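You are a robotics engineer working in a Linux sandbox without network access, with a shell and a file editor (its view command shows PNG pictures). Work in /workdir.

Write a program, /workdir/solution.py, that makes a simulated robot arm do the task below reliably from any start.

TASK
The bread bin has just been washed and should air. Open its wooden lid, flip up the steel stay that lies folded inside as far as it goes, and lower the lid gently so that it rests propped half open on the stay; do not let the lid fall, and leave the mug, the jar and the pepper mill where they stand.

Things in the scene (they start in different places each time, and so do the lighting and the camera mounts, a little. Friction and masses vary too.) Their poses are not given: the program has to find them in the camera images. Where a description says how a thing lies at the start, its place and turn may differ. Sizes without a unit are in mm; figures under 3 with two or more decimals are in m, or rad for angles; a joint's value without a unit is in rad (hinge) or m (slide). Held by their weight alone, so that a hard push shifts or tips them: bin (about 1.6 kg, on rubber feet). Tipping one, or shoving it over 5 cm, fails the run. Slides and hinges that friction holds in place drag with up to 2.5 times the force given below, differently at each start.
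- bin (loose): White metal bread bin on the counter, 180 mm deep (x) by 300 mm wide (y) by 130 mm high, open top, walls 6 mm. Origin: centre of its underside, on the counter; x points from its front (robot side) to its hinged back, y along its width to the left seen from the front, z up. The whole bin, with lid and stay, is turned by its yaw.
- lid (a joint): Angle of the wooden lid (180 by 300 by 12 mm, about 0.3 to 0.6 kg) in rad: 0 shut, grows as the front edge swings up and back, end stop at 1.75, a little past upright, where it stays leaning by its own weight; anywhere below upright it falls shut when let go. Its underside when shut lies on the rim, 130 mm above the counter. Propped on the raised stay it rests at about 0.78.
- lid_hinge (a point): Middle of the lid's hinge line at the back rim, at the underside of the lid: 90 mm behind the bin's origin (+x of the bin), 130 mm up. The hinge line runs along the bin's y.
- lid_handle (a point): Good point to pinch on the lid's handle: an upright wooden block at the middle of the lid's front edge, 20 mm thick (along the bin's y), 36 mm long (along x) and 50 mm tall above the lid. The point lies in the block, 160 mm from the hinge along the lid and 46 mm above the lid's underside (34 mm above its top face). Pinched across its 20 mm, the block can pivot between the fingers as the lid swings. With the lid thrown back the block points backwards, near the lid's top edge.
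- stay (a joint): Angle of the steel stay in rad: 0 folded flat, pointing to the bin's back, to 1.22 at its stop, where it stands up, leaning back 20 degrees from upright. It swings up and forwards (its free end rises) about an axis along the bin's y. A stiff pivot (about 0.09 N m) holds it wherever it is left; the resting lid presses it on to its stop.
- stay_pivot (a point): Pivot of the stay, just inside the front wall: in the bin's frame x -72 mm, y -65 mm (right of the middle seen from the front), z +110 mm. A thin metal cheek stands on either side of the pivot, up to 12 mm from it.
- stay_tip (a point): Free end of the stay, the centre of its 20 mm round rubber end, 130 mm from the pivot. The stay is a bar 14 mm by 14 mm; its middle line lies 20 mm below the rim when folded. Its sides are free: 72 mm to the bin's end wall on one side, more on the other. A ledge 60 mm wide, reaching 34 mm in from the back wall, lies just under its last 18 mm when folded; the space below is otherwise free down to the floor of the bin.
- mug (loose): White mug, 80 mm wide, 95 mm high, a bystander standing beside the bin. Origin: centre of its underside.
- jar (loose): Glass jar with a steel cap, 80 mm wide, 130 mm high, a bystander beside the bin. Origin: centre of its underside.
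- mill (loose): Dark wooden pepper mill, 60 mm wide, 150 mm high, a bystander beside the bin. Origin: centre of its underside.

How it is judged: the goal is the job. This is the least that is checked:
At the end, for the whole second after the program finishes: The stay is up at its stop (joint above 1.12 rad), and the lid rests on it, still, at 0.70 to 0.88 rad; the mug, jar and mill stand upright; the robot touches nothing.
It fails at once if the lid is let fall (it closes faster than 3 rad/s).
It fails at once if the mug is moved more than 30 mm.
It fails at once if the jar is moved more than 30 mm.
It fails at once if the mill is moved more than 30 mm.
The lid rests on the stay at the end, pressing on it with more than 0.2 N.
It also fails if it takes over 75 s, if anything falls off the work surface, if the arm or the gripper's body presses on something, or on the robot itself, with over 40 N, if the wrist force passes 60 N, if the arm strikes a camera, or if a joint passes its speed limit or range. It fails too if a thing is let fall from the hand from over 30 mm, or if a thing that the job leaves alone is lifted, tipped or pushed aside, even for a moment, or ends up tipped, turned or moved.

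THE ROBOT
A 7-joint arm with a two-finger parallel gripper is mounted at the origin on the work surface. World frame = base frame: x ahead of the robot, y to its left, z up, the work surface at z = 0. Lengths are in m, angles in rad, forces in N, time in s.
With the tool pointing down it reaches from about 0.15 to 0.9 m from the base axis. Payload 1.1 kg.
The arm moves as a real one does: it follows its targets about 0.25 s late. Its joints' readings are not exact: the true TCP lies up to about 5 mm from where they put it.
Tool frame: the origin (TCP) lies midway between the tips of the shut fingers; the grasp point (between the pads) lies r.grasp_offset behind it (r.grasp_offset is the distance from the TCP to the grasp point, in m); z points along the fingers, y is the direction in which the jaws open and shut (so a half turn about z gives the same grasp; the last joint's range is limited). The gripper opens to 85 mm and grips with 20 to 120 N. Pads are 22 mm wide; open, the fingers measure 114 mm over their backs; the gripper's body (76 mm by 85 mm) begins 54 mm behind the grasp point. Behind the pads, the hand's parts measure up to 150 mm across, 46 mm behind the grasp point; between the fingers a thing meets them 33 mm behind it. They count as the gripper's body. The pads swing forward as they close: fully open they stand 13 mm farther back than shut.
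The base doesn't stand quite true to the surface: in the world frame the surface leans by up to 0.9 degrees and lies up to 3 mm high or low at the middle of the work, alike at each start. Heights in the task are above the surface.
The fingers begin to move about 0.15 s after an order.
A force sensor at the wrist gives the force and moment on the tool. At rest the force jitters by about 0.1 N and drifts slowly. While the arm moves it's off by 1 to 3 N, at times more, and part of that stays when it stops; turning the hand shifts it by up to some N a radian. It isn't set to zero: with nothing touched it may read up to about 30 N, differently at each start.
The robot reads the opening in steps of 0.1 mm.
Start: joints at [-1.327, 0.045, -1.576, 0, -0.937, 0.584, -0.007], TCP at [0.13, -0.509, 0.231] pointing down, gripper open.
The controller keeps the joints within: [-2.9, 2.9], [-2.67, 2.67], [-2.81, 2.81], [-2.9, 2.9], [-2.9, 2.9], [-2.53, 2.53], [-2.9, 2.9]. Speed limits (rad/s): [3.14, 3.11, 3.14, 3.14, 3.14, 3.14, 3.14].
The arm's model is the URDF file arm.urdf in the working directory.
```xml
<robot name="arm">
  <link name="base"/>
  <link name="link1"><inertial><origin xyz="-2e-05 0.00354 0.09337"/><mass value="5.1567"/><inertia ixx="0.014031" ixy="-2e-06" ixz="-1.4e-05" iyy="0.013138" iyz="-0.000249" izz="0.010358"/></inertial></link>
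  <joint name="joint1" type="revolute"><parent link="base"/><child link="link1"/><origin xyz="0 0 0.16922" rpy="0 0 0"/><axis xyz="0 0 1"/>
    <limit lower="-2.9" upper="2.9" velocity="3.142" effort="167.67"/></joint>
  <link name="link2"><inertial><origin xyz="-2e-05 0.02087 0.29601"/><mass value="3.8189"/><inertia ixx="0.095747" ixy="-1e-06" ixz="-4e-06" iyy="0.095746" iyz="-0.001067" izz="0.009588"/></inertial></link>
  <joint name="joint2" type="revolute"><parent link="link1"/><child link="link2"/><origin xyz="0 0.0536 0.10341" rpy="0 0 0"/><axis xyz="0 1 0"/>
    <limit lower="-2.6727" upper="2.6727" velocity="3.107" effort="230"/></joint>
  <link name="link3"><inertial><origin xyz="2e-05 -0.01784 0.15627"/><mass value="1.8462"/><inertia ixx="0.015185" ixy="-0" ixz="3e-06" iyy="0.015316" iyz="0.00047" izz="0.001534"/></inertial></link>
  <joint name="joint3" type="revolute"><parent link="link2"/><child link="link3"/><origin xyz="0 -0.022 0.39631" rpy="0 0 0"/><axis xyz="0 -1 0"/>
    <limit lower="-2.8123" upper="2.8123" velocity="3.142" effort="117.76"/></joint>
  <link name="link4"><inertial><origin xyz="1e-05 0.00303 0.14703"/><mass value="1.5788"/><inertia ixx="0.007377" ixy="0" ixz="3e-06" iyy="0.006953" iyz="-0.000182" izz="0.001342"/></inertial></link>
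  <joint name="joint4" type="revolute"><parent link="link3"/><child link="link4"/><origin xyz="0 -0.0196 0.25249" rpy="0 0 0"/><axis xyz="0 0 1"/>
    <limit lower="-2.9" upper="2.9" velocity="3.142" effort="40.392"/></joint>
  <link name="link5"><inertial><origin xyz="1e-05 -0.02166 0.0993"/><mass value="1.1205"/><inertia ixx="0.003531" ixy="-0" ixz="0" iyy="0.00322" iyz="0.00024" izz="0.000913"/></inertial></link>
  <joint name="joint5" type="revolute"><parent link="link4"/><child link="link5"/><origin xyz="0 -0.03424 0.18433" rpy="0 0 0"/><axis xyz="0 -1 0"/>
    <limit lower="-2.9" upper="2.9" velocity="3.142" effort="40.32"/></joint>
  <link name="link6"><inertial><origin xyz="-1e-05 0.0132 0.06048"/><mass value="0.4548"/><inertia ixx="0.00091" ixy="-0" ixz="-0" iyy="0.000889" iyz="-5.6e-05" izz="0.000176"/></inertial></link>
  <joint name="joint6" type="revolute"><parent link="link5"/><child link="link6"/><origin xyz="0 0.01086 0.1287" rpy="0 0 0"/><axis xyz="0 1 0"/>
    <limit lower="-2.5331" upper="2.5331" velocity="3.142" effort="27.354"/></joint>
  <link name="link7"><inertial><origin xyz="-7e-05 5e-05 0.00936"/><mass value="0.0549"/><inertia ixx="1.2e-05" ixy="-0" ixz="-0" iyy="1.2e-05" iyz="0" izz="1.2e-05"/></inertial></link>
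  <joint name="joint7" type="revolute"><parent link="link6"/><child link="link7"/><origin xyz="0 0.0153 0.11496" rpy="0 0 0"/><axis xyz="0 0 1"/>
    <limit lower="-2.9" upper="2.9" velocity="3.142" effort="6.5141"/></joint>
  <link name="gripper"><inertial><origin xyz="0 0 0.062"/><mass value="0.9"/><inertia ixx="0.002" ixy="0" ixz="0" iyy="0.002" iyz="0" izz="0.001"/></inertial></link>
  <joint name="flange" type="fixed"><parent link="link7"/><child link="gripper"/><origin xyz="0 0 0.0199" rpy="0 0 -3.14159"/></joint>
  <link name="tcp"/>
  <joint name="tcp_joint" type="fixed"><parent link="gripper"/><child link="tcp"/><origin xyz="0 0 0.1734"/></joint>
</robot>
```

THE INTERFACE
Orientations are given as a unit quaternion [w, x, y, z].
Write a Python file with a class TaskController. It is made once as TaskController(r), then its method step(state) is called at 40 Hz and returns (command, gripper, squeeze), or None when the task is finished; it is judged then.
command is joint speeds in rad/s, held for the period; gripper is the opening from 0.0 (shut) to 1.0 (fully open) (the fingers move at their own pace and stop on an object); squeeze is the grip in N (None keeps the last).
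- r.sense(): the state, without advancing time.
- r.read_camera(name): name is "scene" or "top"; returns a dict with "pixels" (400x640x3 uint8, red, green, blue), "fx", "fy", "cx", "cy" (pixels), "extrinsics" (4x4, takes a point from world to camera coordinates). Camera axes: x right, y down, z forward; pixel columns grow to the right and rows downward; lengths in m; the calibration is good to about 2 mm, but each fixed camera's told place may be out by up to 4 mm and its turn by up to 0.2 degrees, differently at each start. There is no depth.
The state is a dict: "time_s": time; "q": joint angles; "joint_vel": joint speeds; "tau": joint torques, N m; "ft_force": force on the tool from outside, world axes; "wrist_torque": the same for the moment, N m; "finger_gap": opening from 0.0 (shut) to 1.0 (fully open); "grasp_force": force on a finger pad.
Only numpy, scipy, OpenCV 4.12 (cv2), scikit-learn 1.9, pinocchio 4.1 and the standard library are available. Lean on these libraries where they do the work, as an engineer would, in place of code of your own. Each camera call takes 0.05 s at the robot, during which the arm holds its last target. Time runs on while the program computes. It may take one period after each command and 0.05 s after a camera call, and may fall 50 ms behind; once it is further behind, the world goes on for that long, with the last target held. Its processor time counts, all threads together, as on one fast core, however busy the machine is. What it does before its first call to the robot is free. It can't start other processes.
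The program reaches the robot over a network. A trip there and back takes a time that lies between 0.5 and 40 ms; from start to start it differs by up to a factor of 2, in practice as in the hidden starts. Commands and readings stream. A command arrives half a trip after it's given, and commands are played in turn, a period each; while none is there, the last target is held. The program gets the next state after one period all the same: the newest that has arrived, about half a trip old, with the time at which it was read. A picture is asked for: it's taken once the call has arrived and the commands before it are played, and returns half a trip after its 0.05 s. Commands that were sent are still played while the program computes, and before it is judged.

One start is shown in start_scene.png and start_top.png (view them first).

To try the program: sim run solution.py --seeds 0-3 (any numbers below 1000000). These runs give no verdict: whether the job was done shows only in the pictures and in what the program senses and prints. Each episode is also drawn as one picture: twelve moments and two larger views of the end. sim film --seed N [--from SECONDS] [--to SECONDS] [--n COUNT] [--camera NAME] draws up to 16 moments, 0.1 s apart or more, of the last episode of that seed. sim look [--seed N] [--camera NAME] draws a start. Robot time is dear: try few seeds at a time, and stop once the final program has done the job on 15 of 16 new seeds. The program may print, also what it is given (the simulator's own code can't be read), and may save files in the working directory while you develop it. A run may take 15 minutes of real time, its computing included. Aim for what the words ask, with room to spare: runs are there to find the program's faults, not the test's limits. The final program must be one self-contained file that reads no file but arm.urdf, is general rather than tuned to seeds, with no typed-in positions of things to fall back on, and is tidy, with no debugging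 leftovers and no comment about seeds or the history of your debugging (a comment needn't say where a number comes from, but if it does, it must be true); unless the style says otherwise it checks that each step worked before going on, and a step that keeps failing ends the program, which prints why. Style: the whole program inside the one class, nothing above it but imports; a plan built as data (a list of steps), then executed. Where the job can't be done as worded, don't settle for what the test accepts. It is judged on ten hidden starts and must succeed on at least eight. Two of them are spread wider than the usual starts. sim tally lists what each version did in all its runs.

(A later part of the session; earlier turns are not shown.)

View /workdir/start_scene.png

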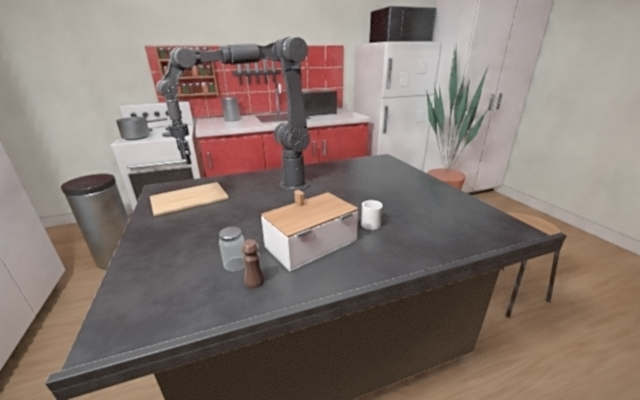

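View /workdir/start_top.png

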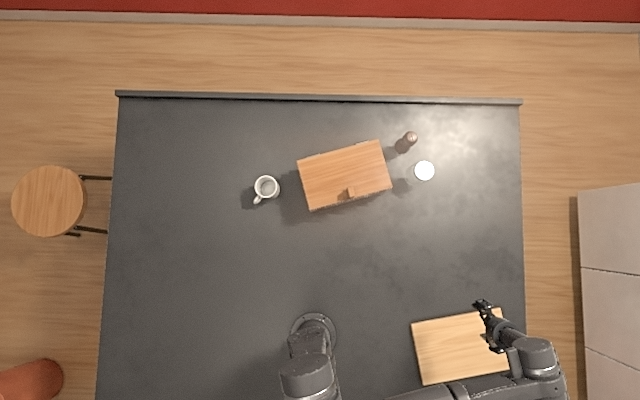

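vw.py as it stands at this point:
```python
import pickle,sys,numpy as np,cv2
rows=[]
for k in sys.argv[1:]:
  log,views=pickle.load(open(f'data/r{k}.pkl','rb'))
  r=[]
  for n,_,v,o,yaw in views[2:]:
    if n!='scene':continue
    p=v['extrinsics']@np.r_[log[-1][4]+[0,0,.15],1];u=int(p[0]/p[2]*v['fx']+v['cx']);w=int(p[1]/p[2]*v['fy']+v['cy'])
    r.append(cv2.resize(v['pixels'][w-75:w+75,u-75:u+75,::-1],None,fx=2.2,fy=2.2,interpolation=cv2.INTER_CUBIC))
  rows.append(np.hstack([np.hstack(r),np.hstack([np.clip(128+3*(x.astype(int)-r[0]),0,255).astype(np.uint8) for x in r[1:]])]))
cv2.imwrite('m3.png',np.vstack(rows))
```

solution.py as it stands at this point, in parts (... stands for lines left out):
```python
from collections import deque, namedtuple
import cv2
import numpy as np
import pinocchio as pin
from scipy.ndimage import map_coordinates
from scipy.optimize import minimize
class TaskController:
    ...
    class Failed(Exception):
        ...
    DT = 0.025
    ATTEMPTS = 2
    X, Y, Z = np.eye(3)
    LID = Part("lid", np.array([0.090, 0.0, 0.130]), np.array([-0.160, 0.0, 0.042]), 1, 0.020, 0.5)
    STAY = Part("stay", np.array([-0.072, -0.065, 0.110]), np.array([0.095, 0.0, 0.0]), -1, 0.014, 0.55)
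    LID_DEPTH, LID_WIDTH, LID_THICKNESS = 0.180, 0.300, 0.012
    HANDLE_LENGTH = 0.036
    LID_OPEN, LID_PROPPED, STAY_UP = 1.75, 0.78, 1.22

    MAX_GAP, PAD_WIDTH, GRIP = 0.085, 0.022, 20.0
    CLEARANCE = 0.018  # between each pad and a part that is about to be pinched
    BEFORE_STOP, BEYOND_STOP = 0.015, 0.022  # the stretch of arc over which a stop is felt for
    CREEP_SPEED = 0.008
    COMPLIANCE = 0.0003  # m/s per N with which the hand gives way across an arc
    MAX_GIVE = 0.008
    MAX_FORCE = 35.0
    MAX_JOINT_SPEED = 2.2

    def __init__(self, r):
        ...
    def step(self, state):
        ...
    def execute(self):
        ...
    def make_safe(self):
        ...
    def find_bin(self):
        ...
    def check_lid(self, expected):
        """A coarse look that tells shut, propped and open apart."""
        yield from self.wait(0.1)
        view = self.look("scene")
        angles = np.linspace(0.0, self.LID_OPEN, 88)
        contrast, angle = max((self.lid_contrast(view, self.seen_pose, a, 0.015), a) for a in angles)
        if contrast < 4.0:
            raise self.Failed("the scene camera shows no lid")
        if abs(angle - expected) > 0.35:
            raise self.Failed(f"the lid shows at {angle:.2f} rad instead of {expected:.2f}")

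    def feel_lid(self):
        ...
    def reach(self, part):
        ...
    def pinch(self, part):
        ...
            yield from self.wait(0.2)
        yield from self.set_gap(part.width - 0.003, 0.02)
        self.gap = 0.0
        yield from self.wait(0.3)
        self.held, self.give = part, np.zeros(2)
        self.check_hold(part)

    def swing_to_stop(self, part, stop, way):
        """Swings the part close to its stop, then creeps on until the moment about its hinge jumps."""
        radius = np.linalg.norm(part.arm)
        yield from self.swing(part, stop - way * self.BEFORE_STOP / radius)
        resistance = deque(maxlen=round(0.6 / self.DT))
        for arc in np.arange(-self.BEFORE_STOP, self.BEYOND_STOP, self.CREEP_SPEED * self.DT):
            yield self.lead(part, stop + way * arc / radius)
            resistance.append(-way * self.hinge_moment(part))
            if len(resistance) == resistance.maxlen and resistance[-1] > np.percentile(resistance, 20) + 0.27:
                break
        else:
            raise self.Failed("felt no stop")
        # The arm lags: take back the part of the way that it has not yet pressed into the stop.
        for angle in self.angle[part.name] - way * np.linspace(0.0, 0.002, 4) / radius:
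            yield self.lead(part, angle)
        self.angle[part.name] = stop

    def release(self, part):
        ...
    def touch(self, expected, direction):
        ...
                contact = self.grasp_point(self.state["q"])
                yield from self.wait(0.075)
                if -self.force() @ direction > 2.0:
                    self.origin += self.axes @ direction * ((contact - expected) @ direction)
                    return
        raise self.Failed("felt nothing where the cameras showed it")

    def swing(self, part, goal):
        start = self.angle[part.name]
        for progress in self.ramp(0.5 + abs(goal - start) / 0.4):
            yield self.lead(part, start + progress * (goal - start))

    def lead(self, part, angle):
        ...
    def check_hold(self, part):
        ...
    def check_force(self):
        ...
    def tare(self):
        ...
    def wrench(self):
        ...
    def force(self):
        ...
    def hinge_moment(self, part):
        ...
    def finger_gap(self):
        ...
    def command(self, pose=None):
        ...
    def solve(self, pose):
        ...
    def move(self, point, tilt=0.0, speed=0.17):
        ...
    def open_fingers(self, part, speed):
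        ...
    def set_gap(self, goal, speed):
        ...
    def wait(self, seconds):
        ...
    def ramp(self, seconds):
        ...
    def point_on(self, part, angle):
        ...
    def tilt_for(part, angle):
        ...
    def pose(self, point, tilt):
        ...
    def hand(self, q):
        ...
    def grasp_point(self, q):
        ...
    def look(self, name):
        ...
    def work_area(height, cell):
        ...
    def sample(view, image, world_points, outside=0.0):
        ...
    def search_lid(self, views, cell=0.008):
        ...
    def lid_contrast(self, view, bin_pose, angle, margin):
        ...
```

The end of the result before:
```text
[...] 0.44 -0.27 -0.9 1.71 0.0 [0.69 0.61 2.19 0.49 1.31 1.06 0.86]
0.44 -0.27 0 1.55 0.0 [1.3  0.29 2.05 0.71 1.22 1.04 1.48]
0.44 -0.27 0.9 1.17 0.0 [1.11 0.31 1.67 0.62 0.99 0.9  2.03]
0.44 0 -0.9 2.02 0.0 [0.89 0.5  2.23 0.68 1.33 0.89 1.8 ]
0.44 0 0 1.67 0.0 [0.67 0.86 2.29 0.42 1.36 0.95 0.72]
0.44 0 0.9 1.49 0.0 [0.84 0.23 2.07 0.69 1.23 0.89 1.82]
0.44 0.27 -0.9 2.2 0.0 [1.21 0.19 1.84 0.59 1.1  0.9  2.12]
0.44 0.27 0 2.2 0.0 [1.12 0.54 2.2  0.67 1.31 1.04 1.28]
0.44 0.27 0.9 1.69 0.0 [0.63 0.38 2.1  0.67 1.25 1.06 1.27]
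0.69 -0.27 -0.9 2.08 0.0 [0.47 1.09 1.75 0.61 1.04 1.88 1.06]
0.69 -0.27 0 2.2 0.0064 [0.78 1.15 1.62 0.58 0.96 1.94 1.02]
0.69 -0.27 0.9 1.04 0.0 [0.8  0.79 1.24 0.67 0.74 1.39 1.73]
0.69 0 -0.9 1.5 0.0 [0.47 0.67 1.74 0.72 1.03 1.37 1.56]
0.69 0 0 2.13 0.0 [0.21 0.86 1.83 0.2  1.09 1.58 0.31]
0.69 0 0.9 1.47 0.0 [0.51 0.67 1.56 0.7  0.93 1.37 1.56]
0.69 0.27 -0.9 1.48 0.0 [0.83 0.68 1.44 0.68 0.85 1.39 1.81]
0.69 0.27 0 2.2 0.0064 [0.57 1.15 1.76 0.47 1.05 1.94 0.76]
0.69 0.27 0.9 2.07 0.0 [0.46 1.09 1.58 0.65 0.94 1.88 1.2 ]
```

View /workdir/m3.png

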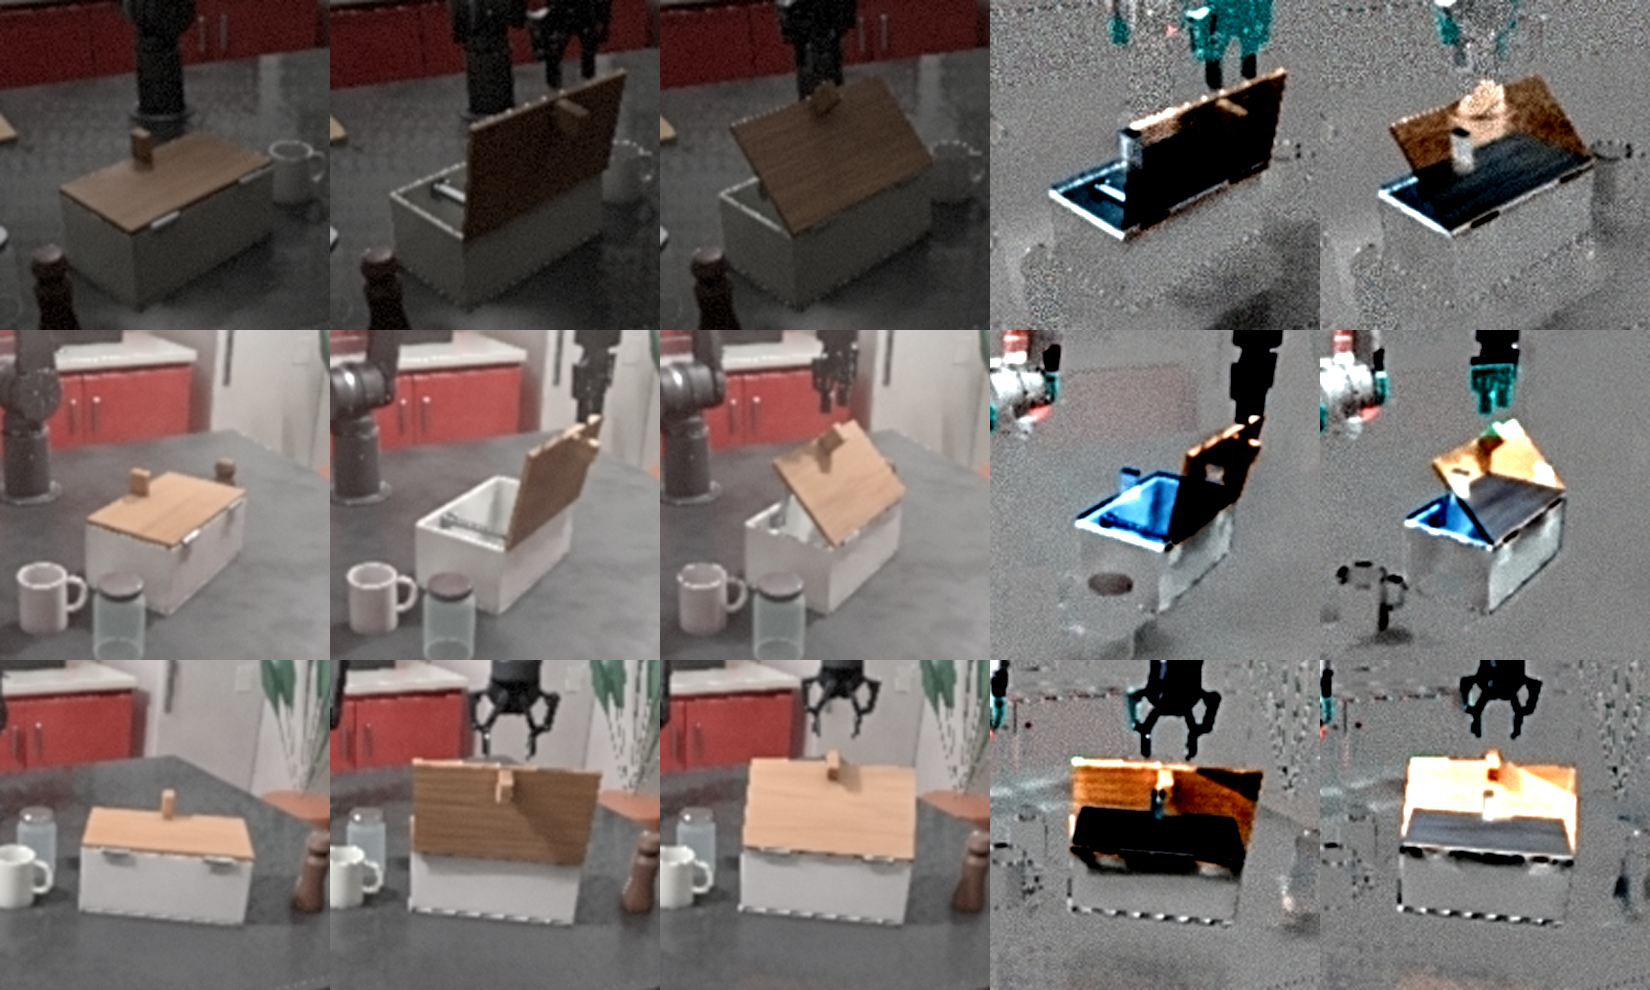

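```bash
cd /workdir; python3 - <<'E'
s=open('solution.py').read()
def R(a,b):
    global s
    assert s.count(a)==1,a
    s=s.replace(a,b)
sw=s[s.index("    def swing(self"):s.index("    def lead(")]
R(sw,"");R("    def swing_to_stop(",sw+"    def swing_to_stop(")
R("""            if len(resistance) == resistance.maxlen and resistance[-1] > np.percentile(resistance, 20) + 0.27:
""","""            jump = resistance[-1] - np.percentile(resistance, 20)
            if len(resistance) == resistance.maxlen and jump > self.STOP_MOMENT:
""")
R("    CREEP_SPEED =","    STOP_MOMENT = 0.27  # N m\n    CREEP_SPEED =")
R("contrast < 4.0","contrast < 2.5")
R("        self.angle[part.name] = stop\n","        print(f\"The {part.name} stopped with the hand at {self.angle[part.name]:.2f} rad on its arc.\")\n        self.angle[part.name] = stop\n")
open('solution.py','w').write(s)
E
sed -n 1,260p solution.py; sim run solution.py --seeds 1000-1003
```

```text
from collections import deque, namedtuple

import cv2
import numpy as np
import pinocchio as pin
from scipy.ndimage import map_coordinates
from scipy.optimize import minimize


class TaskController:
    """Props the bread bin's lid open on its stay.

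    The cameras find the bin; touching the lid and its handle then takes out the
    cameras' and the arm's offsets. Lid and stay are pinched along their hinge
    axes, so that they can pivot between the pads, and are led along their arcs.
    The stay's stop, and the lid's landing on the stay, are felt at the wrist.

    Points and forces are in the bin's frame unless called world. The hand's pose
    is its grasp point and its tilt, the angle by which the fingers lean from
    straight down towards the bin's back. Steps are generators of commands.
    """

    class Failed(Exception):
        """A step did not have the effect it should have had."""

    Step = namedtuple("Step", "name action args")
    # arm: from the pivot to the pinched point at angle 0; sign: sense of turning about y;
    # upright_at: the angle at which the hand changes between turning with the part and staying upright.
    Part = namedtuple("Part", "name pivot arm sign width upright_at")

    DT = 0.025
    ATTEMPTS = 2
    X, Y, Z = np.eye(3)

    LID = Part("lid", np.array([0.090, 0.0, 0.130]), np.array([-0.160, 0.0, 0.042]), 1, 0.020, 0.5)
    STAY = Part("stay", np.array([-0.072, -0.065, 0.110]), np.array([0.095, 0.0, 0.0]), -1, 0.014, 0.55)
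    LID_DEPTH, LID_WIDTH, LID_THICKNESS = 0.180, 0.300, 0.012
    HANDLE_LENGTH = 0.036
    LID_OPEN, LID_PROPPED, STAY_UP = 1.75, 0.78, 1.22

    MAX_GAP, PAD_WIDTH, GRIP = 0.085, 0.022, 20.0
    CLEARANCE = 0.018  # between each pad and a part that is about to be pinched
    BEFORE_STOP, BEYOND_STOP = 0.015, 0.022  # the stretch of arc over which a stop is felt for
    STOP_MOMENT = 0.27  # N m
    CREEP_SPEED = 0.008
    COMPLIANCE = 0.0003  # m/s per N with which the hand gives way across an arc
    MAX_GIVE = 0.008
    MAX_FORCE = 35.0
    MAX_JOINT_SPEED = 2.2

    def __init__(self, r):
        self.r = r
        self.model = pin.buildModelFromUrdf("arm.urdf")
        tcp = self.model.frames[self.model.getFrameId("tcp")]
        self.wrist_to_grasp = tcp.placement * pin.SE3(np.eye(3), -r.grasp_offset * self.Z)
        self.frame = self.model.addFrame(pin.Frame("grasp", tcp.parentJoint, self.wrist_to_grasp, pin.OP_FRAME))
        self.data = self.model.createData()

        self.state = None
        self.readings = deque(maxlen=3)  # the latest world forces and moments
        self.bias = None
        self.q = None  # joint targets
        self.gap = self.MAX_GAP  # finger target
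        self.seen_pose = None  # the bin's x, y and yaw according to the cameras
        self.origin, self.axes = np.zeros(3), np.eye(3)  # the bin's frame according to the arm
        self.angle = {"lid": 0.0, "stay": 0.0}
        self.held = None
        self.give = np.zeros(2)  # how far the hand has left the arc: outwards and along y

        step, lid, stay = self.Step, self.LID, self.STAY
        self.plan = [
            step("find the bin", self.find_bin, ()),
            step("feel for the lid and its handle", self.feel_lid, ()),
            step("pinch the handle", self.pinch, (lid,)),
            step("open the lid", self.swing, (lid, self.LID_OPEN)),
            step("let go of the open lid", self.release, (lid,)),
            step("see that the lid is open", self.check_lid, (self.LID_OPEN,)),
            step("reach for the stay", self.reach, (stay,)),
            step("pinch the stay", self.pinch, (stay,)),
            step("raise the stay to its stop", self.swing_to_stop, (stay, self.STAY_UP, 1)),
            step("let go of the stay", self.release, (stay,)),
            step("reach for the handle", self.reach, (lid,)),
            step("pinch the handle again", self.pinch, (lid,)),
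            step("lower the lid on to the stay", self.swing_to_stop, (lid, self.LID_PROPPED, -1)),
            step("let go of the propped lid", self.release, (lid,)),
            step("see that the lid is propped", self.check_lid, (self.LID_PROPPED,)),
        ]
        self.commands = self.execute()

    def step(self, state):
        self.state = state
        self.readings.append(np.array([state["ft_force"], state["wrist_torque"]]))
        if self.q is None:
            self.q, self.bias = np.array(state["q"]), self.readings[0]
        return next(self.commands, None)

    def execute(self):
        for step in self.plan:
            for attempt in range(1, self.ATTEMPTS + 1):
                try:
                    yield from step.action(*step.args)
                    break
                except self.Failed as why:
                    print(f"Attempt {attempt} to {step.name} failed: {why}.")
            else:
                print(f"Giving up: could not {step.name}.")
                yield from self.make_safe()
                return
        print("The lid rests on the raised stay.")

    def make_safe(self):
        """Lets go of a held part, leaning the lid back first; a lid that will not go back stays held."""
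        try:
            if self.held is self.LID:
                yield from self.swing(self.LID, self.LID_OPEN - 0.05)
            if self.held is not None:
                yield from self.release(self.held)
        except self.Failed as why:
            print(f"Could not let go safely: {why}.")

    # ---- Steps ----

    def find_bin(self):
        top, scene = self.look("top"), self.look("scene")
        guess = self.search_lid([top, scene])
        simplex = guess + np.vstack([np.zeros(3), np.diag([0.005, 0.005, 0.04])])
        fit = minimize(lambda pose: -self.lid_contrast(top, pose, 0.0, 0.007), guess, method="Nelder-Mead",
                       options={"initial_simplex": simplex, "xatol": 1e-4, "fatol": 1e-2})
        if -fit.fun < 10.0:
            raise self.Failed("the top camera shows no lid")
        self.seen_pose = fit.x
        self.origin, self.axes = np.append(fit.x[:2], 0.0), pin.exp3(fit.x[2] * self.Z)
        yield from self.check_lid(0.0)

    def check_lid(self, expected):
        """A coarse look that tells shut, propped and open apart."""
        yield from self.wait(0.1)
        view = self.look("scene")
        angles = np.linspace(0.0, self.LID_OPEN, 88)
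        contrast, angle = max((self.lid_contrast(view, self.seen_pose, a, 0.015), a) for a in angles)
        if contrast < 2.5:
            raise self.Failed("the scene camera shows no lid")
        if abs(angle - expected) > 0.35:
            raise self.Failed(f"the lid shows at {angle:.2f} rad instead of {expected:.2f}")

    def feel_lid(self):
        """Corrects the bin's z on the lid and its x on the handle's back, then straddles the handle."""
        at_handle = self.point_on(self.LID, 0.0) + (self.HANDLE_LENGTH + self.PAD_WIDTH) / 2 * self.X
        behind_handle = at_handle + 0.016 * self.X
        at_lid = np.append(behind_handle[:2], self.LID.pivot[2] + self.LID_THICKNESS + self.r.grasp_offset)
        self.gap = 0.0
        yield from self.move(at_lid + 0.09 * self.Z, speed=0.25)
        yield from self.move(at_lid + 0.014 * self.Z)
        yield from self.touch(at_lid, -self.Z)
        yield from self.move(behind_handle)
        yield from self.touch(at_handle, -self.X)
        yield from self.move(behind_handle)
        yield from self.open_fingers(self.LID, 0.1)
        yield from self.move(self.point_on(self.LID, 0.0))

    def reach(self, part):
        """Passes over the open lid's top edge and comes down with a finger on either side of the part."""
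        angle = self.angle[part.name]
        goal = self.point_on(part, angle)
        height = self.LID.pivot[2] + self.LID_DEPTH + self.r.grasp_offset + 0.03
        self.gap = part.width + 2 * self.CLEARANCE
        for point in np.append(self.grasp_point(self.q)[:2], height), np.append(goal[:2], height), goal:
            yield from self.move(point, self.tilt_for(part, angle))
        yield from self.wait(0.3)
        if np.linalg.norm(self.grasp_point(self.state["q"]) - goal) > 0.006:
            raise self.Failed("the hand did not get there")

    def pinch(self, part):
        """Closes slowly until one pad touches, centres the hand on the part, then grips."""
        angle = self.angle[part.name]
        point, tilt = self.point_on(part, angle), self.tilt_for(part, angle)
        yield from self.open_fingers(part, 0.1)
        yield from self.move(point, tilt)
        yield from self.tare()
        while self.gap > part.width - 0.003 and abs(self.force() @ self.Y) < 0.8:
            self.gap -= 0.014 * self.DT
            yield self.command()
        slack = self.finger_gap() - part.width
        if slack > 0.001:
            self.gap = self.finger_gap()
            self.origin += self.axes @ self.Y * np.sign(self.force() @ self.Y) * slack / 2
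            yield from self.move(point, tilt)
            yield from self.wait(0.2)
        yield from self.set_gap(part.width - 0.003, 0.02)
        self.gap = 0.0
        yield from self.wait(0.3)
        self.held, self.give = part, np.zeros(2)
        self.check_hold(part)

    def swing(self, part, goal):
        start = self.angle[part.name]
        for progress in self.ramp(0.5 + abs(goal - start) / 0.4):
            yield self.lead(part, start + progress * (goal - start))

    def swing_to_stop(self, part, stop, way):
        """Swings the part close to its stop, then creeps on until the moment about its hinge jumps."""
        radius = np.linalg.norm(part.arm)
        yield from self.swing(part, stop - way * self.BEFORE_STOP / radius)
        resistance = deque(maxlen=round(0.6 / self.DT))
        for arc in np.arange(-self.BEFORE_STOP, self.BEYOND_STOP, self.CREEP_SPEED * self.DT):
            yield self.lead(part, stop + way * arc / radius)
            resistance.append(-way * self.hinge_moment(part))
            jump = resistance[-1] - np.percentile(resistance, 20)
            if len(resistance) == resistance.maxlen and jump > self.STOP_MOMENT:
                break
        else:
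            raise self.Failed("felt no stop")
        # The arm lags: take back the part of the way that it has not yet pressed into the stop.
        for angle in self.angle[part.name] - way * np.linspace(0.0, 0.002, 4) / radius:
            yield self.lead(part, angle)
        print(f"The {part.name} stopped with the hand at {self.angle[part.name]:.2f} rad on its arc.")
        self.angle[part.name] = stop

    def release(self, part):
        """Opens the fingers and draws the hand back along them."""
        yield from self.open_fingers(part, 0.04)
        self.held = None
        tilt = self.tilt_for(part, self.angle[part.name])
        yield from self.move(self.grasp_point(self.q) + 0.075 * pin.exp3(-tilt * self.Y) @ self.Z, tilt)

    # ---- Contact ----

    def touch(self, expected, direction):
        """Creeps into a surface and moves the bin's frame by how far it lay from where it was expected."""
        yield from self.tare()
        start = self.grasp_point(self.q)
        for travel in np.arange(0.0, 2 * (expected - start) @ direction, self.CREEP_SPEED * self.DT):
            yield self.command(self.pose(start + travel * direction, 0.0))
            if -self.force() @ direction > 1.5:
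                contact = self.grasp_point(self.state["q"])
                yield from self.wait(0.075)
                if -self.force() @ direction > 2.0:
                    self.origin += self.axes @ direction * ((contact - expected) @ direction)
                    return
        raise self.Failed("felt nothing where the cameras showed it")

    def lead(self, part, angle):
        """One period's command along the part's arc, giving way to forces across it."""
        self.check_hold(part)
        self.check_force()
        outward = self.grasp_point(self.state["q"]) - part.pivot
        across = np.array([outward / np.linalg.norm(outward), self.Y])
        load = across @ self.force()
        self.give += self.COMPLIANCE * self.DT * (load - np.clip(load, -1.0, 1.0))
        self.give = np.clip(self.give, -self.MAX_GIVE, self.MAX_GIVE)
        self.angle[part.name] = angle
        return self.command(self.pose(self.point_on(part, angle) + self.give @ across, self.tilt_for(part, angle)))

    def check_hold(self, part):
        if abs(self.finger_gap() - part.width) > 0.007:
            self.held = None
            raise self.Failed(f"the {part.name} is not in the grip")

    def check_force(self):
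        if np.linalg.norm(self.force()) > self.MAX_FORCE:
seed 1000: ran (58.39 s, 0.06 s of it while the program computed)
  peaks (forces smoothed over 0.04 s; joint_speed as a share of its limit): {'wrist_N': 10.52, 'joint_speed': 0.43}
  printed:
    The stay stopped with the hand at 1.25 rad on its arc.
    The lid stopped with the hand at 0.75 rad on its arc.
    The lid rests on the raised stay.
seed 1001: ran (56.53 s, 0.06 s of it while the program computed)
  peaks (forces smoothed over 0.04 s; joint_speed as a share of its limit): {'wrist_N': 14.19, 'joint_speed': 0.35}
  printed:
    The stay stopped with the hand at 1.26 rad on its arc.
    The lid stopped with the hand at 0.74 rad on its arc.
    The lid rests on the raised stay.
seed 1002: ran (55.28 s, 0.06 s of it while the program computed)
  peaks (forces smoothed over 0.04 s; joint_speed as a share of its limit): {'wrist_N': 11.63, 'joint_speed': 0.48}
  printed:
    The stay stopped with the hand at 1.27 rad on its arc.
    The lid stopped with the hand at 0.83 rad on its arc.
    The lid rests on the raised stay.
seed 1003: ran (56.95 s, 0.06 s of it while the program computed)
  peaks (forces smoothed over 0.04 s; joint_speed as a share of its limit): {'wrist_N': 11.52, 'joint_speed': 0.32}
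  printed:
    The stay stopped with the hand at 1.26 rad on its arc.
    The lid stopped with the hand at 0.74 rad on its arc.
    The lid rests on the raised stay.
seed 1000 drawn, picture: /workdir/pics/film_27_1000.png
seed 1001 drawn, picture: /workdir/pics/film_27_1001.png
seed 1002 drawn, picture: /workdir/pics/film_27_1002.png
seed 1003 drawn, picture: /workdir/pics/film_27_1003.png
4 run
```

```bash
cd /workdir; cat solution.py wrap.txt > dev.py; sim run dev.py --seeds 1002 | tee o.txt; python3 pl.py $(grep ' log ' o.txt | awk '{print $2}') 30 54
```

View /workdir/m.png

```text
seed 1002: ran (55.28 s, 0.06 s of it while the program computed)
  peaks (forces smoothed over 0.04 s; joint_speed as a share of its limit): {'wrist_N': 11.63, 'joint_speed': 0.48}
  printed:
      [0.3] find the bin [577.9 -96.9   0. ] -0.519 0 85.0 [0. 0.]
      [12.2] feel for the lid and its handle [575.6 -95.6  -2. ] -0.519 0 56.0 [0. 0.]
      [16.9] pinch the handle [575.6 -95.6  -2. ] -0.519 0 19.9 [0. 0.]
      [21.8] open the lid [575.6 -95.6  -2. ] -0.519 1.75 19.8 [-1.9  0.1]
      [32.0] pinch the stay [574.8 -97.   -2. ] -0.519 1.75 13.6 [0. 0.]
    The stay stopped with the hand at 1.27 rad on its arc.
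      [38.0] raise the stay to its stop [574.8 -97.   -2. ] -0.519 1.271 13.6 [2.  1.4]
      [48.0] pinch the handle again [574.8 -97.   -2. ] -0.519 1.271 19.9 [0. 0.]
    The lid stopped with the hand at 0.83 rad on its arc.
      [52.0] lower the lid on to the stay [574.8 -97.   -2. ] -0.519 0.826 19.8 [2.9 1.7]
    The lid rests on the raised stay.
    log 52907
seed 1002 drawn, picture: /workdir/pics/film_28_1002.png
1 run
```

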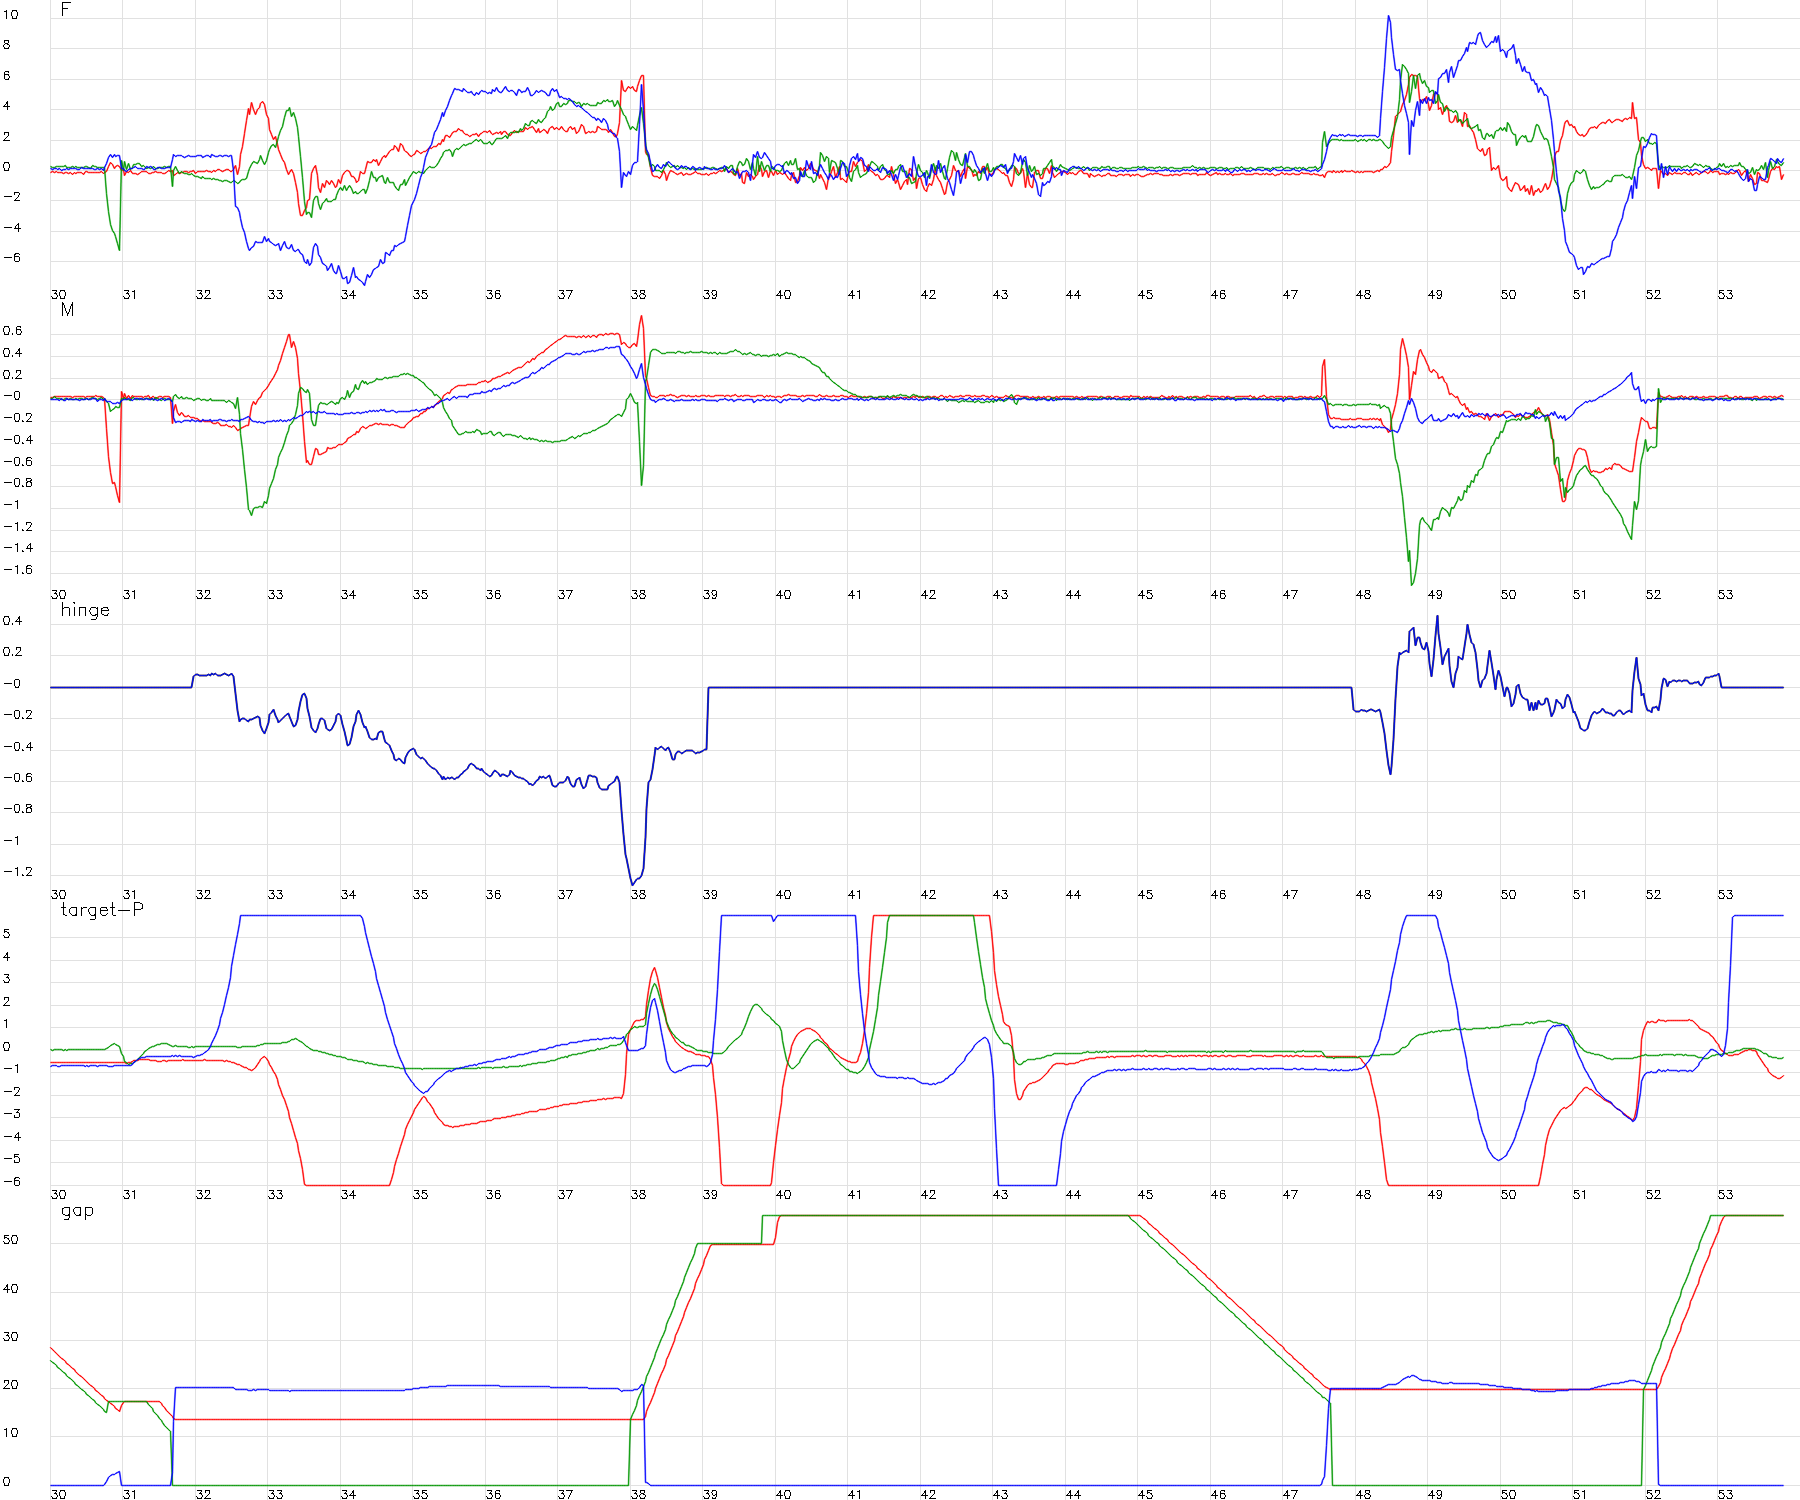

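```bash
cd /workdir; python3 - <<'E'
s=open('solution.py').read()
a,b=s.index("    def swing_to_stop("),s.index("    def release(")
s=s[:a]+'''    def swing_to_stop(self, part, stop, way):
        """Swings the part close to its stop, then creeps on until the moment about its hinge jumps.

        A slip in the pads makes it jump too, so the jump has to outlast a pause.
        """
        radius = np.linalg.norm(part.arm)
        angles = stop + way * np.arange(-self.BEFORE_STOP, self.BEYOND_STOP, self.CREEP_SPEED * self.DT) / radius
        yield from self.swing(part, angles[0])
        resistance = deque(maxlen=round(0.6 / self.DT))
        for angle in angles:
            yield self.lead(part, angle)
            resistance.append(-way * self.hinge_moment(part))
            threshold = np.percentile(resistance, 20) + self.STOP_MOMENT
            if len(resistance) == resistance.maxlen and resistance[-1] > threshold:
                yield from self.wait(0.4)
                if -way * self.hinge_moment(part) > threshold:
                    print(f"The {part.name} stopped with the hand at {angle:.2f} rad on its arc.")
                    return
        raise self.Failed("felt no stop")

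'''+s[b:]
open('solution.py','w').write(s)
E
cat solution.py wrap.txt > dev.py; sim run dev.py --seeds 1002 | tee o.txt; python3 pl.py 52907 30 57; python3 vw.py 52907
```

View /workdir/m.png

View /workdir/m3.png

```text
seed 1002: ran (58.0 s, 0.06 s of it while the program computed)
  peaks (forces smoothed over 0.04 s; joint_speed as a share of its limit): {'wrist_N': 11.63, 'joint_speed': 0.48}
  printed:
      [0.3] find the bin [577.9 -96.9   0. ] -0.519 0 85.0 [0. 0.]
      [12.2] feel for the lid and its handle [575.6 -95.6  -2. ] -0.519 0 56.0 [0. 0.]
      [16.9] pinch the handle [575.6 -95.6  -2. ] -0.519 0 19.9 [0. 0.]
      [21.8] open the lid [575.6 -95.6  -2. ] -0.519 1.75 19.8 [-1.9  0.1]
      [32.0] pinch the stay [574.8 -97.   -2. ] -0.519 1.75 13.6 [0. 0.]
    The stay stopped with the hand at 1.29 rad on its arc.
      [38.3] raise the stay to its stop [574.8 -97.   -2. ] -0.519 1.292 13.6 [1.9 1.3]
      [48.4] pinch the handle again [574.8 -97.   -2. ] -0.519 1.292 19.9 [0. 0.]
    The lid stopped with the hand at 0.72 rad on its arc.
      [54.7] lower the lid on to the stay [574.8 -97.   -2. ] -0.519 0.718 19.9 [5.2 1.4]
    The lid rests on the raised stay.
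    log 52907
seed 1002 drawn, picture: /workdir/pics/film_29_1002.png
1 run
```

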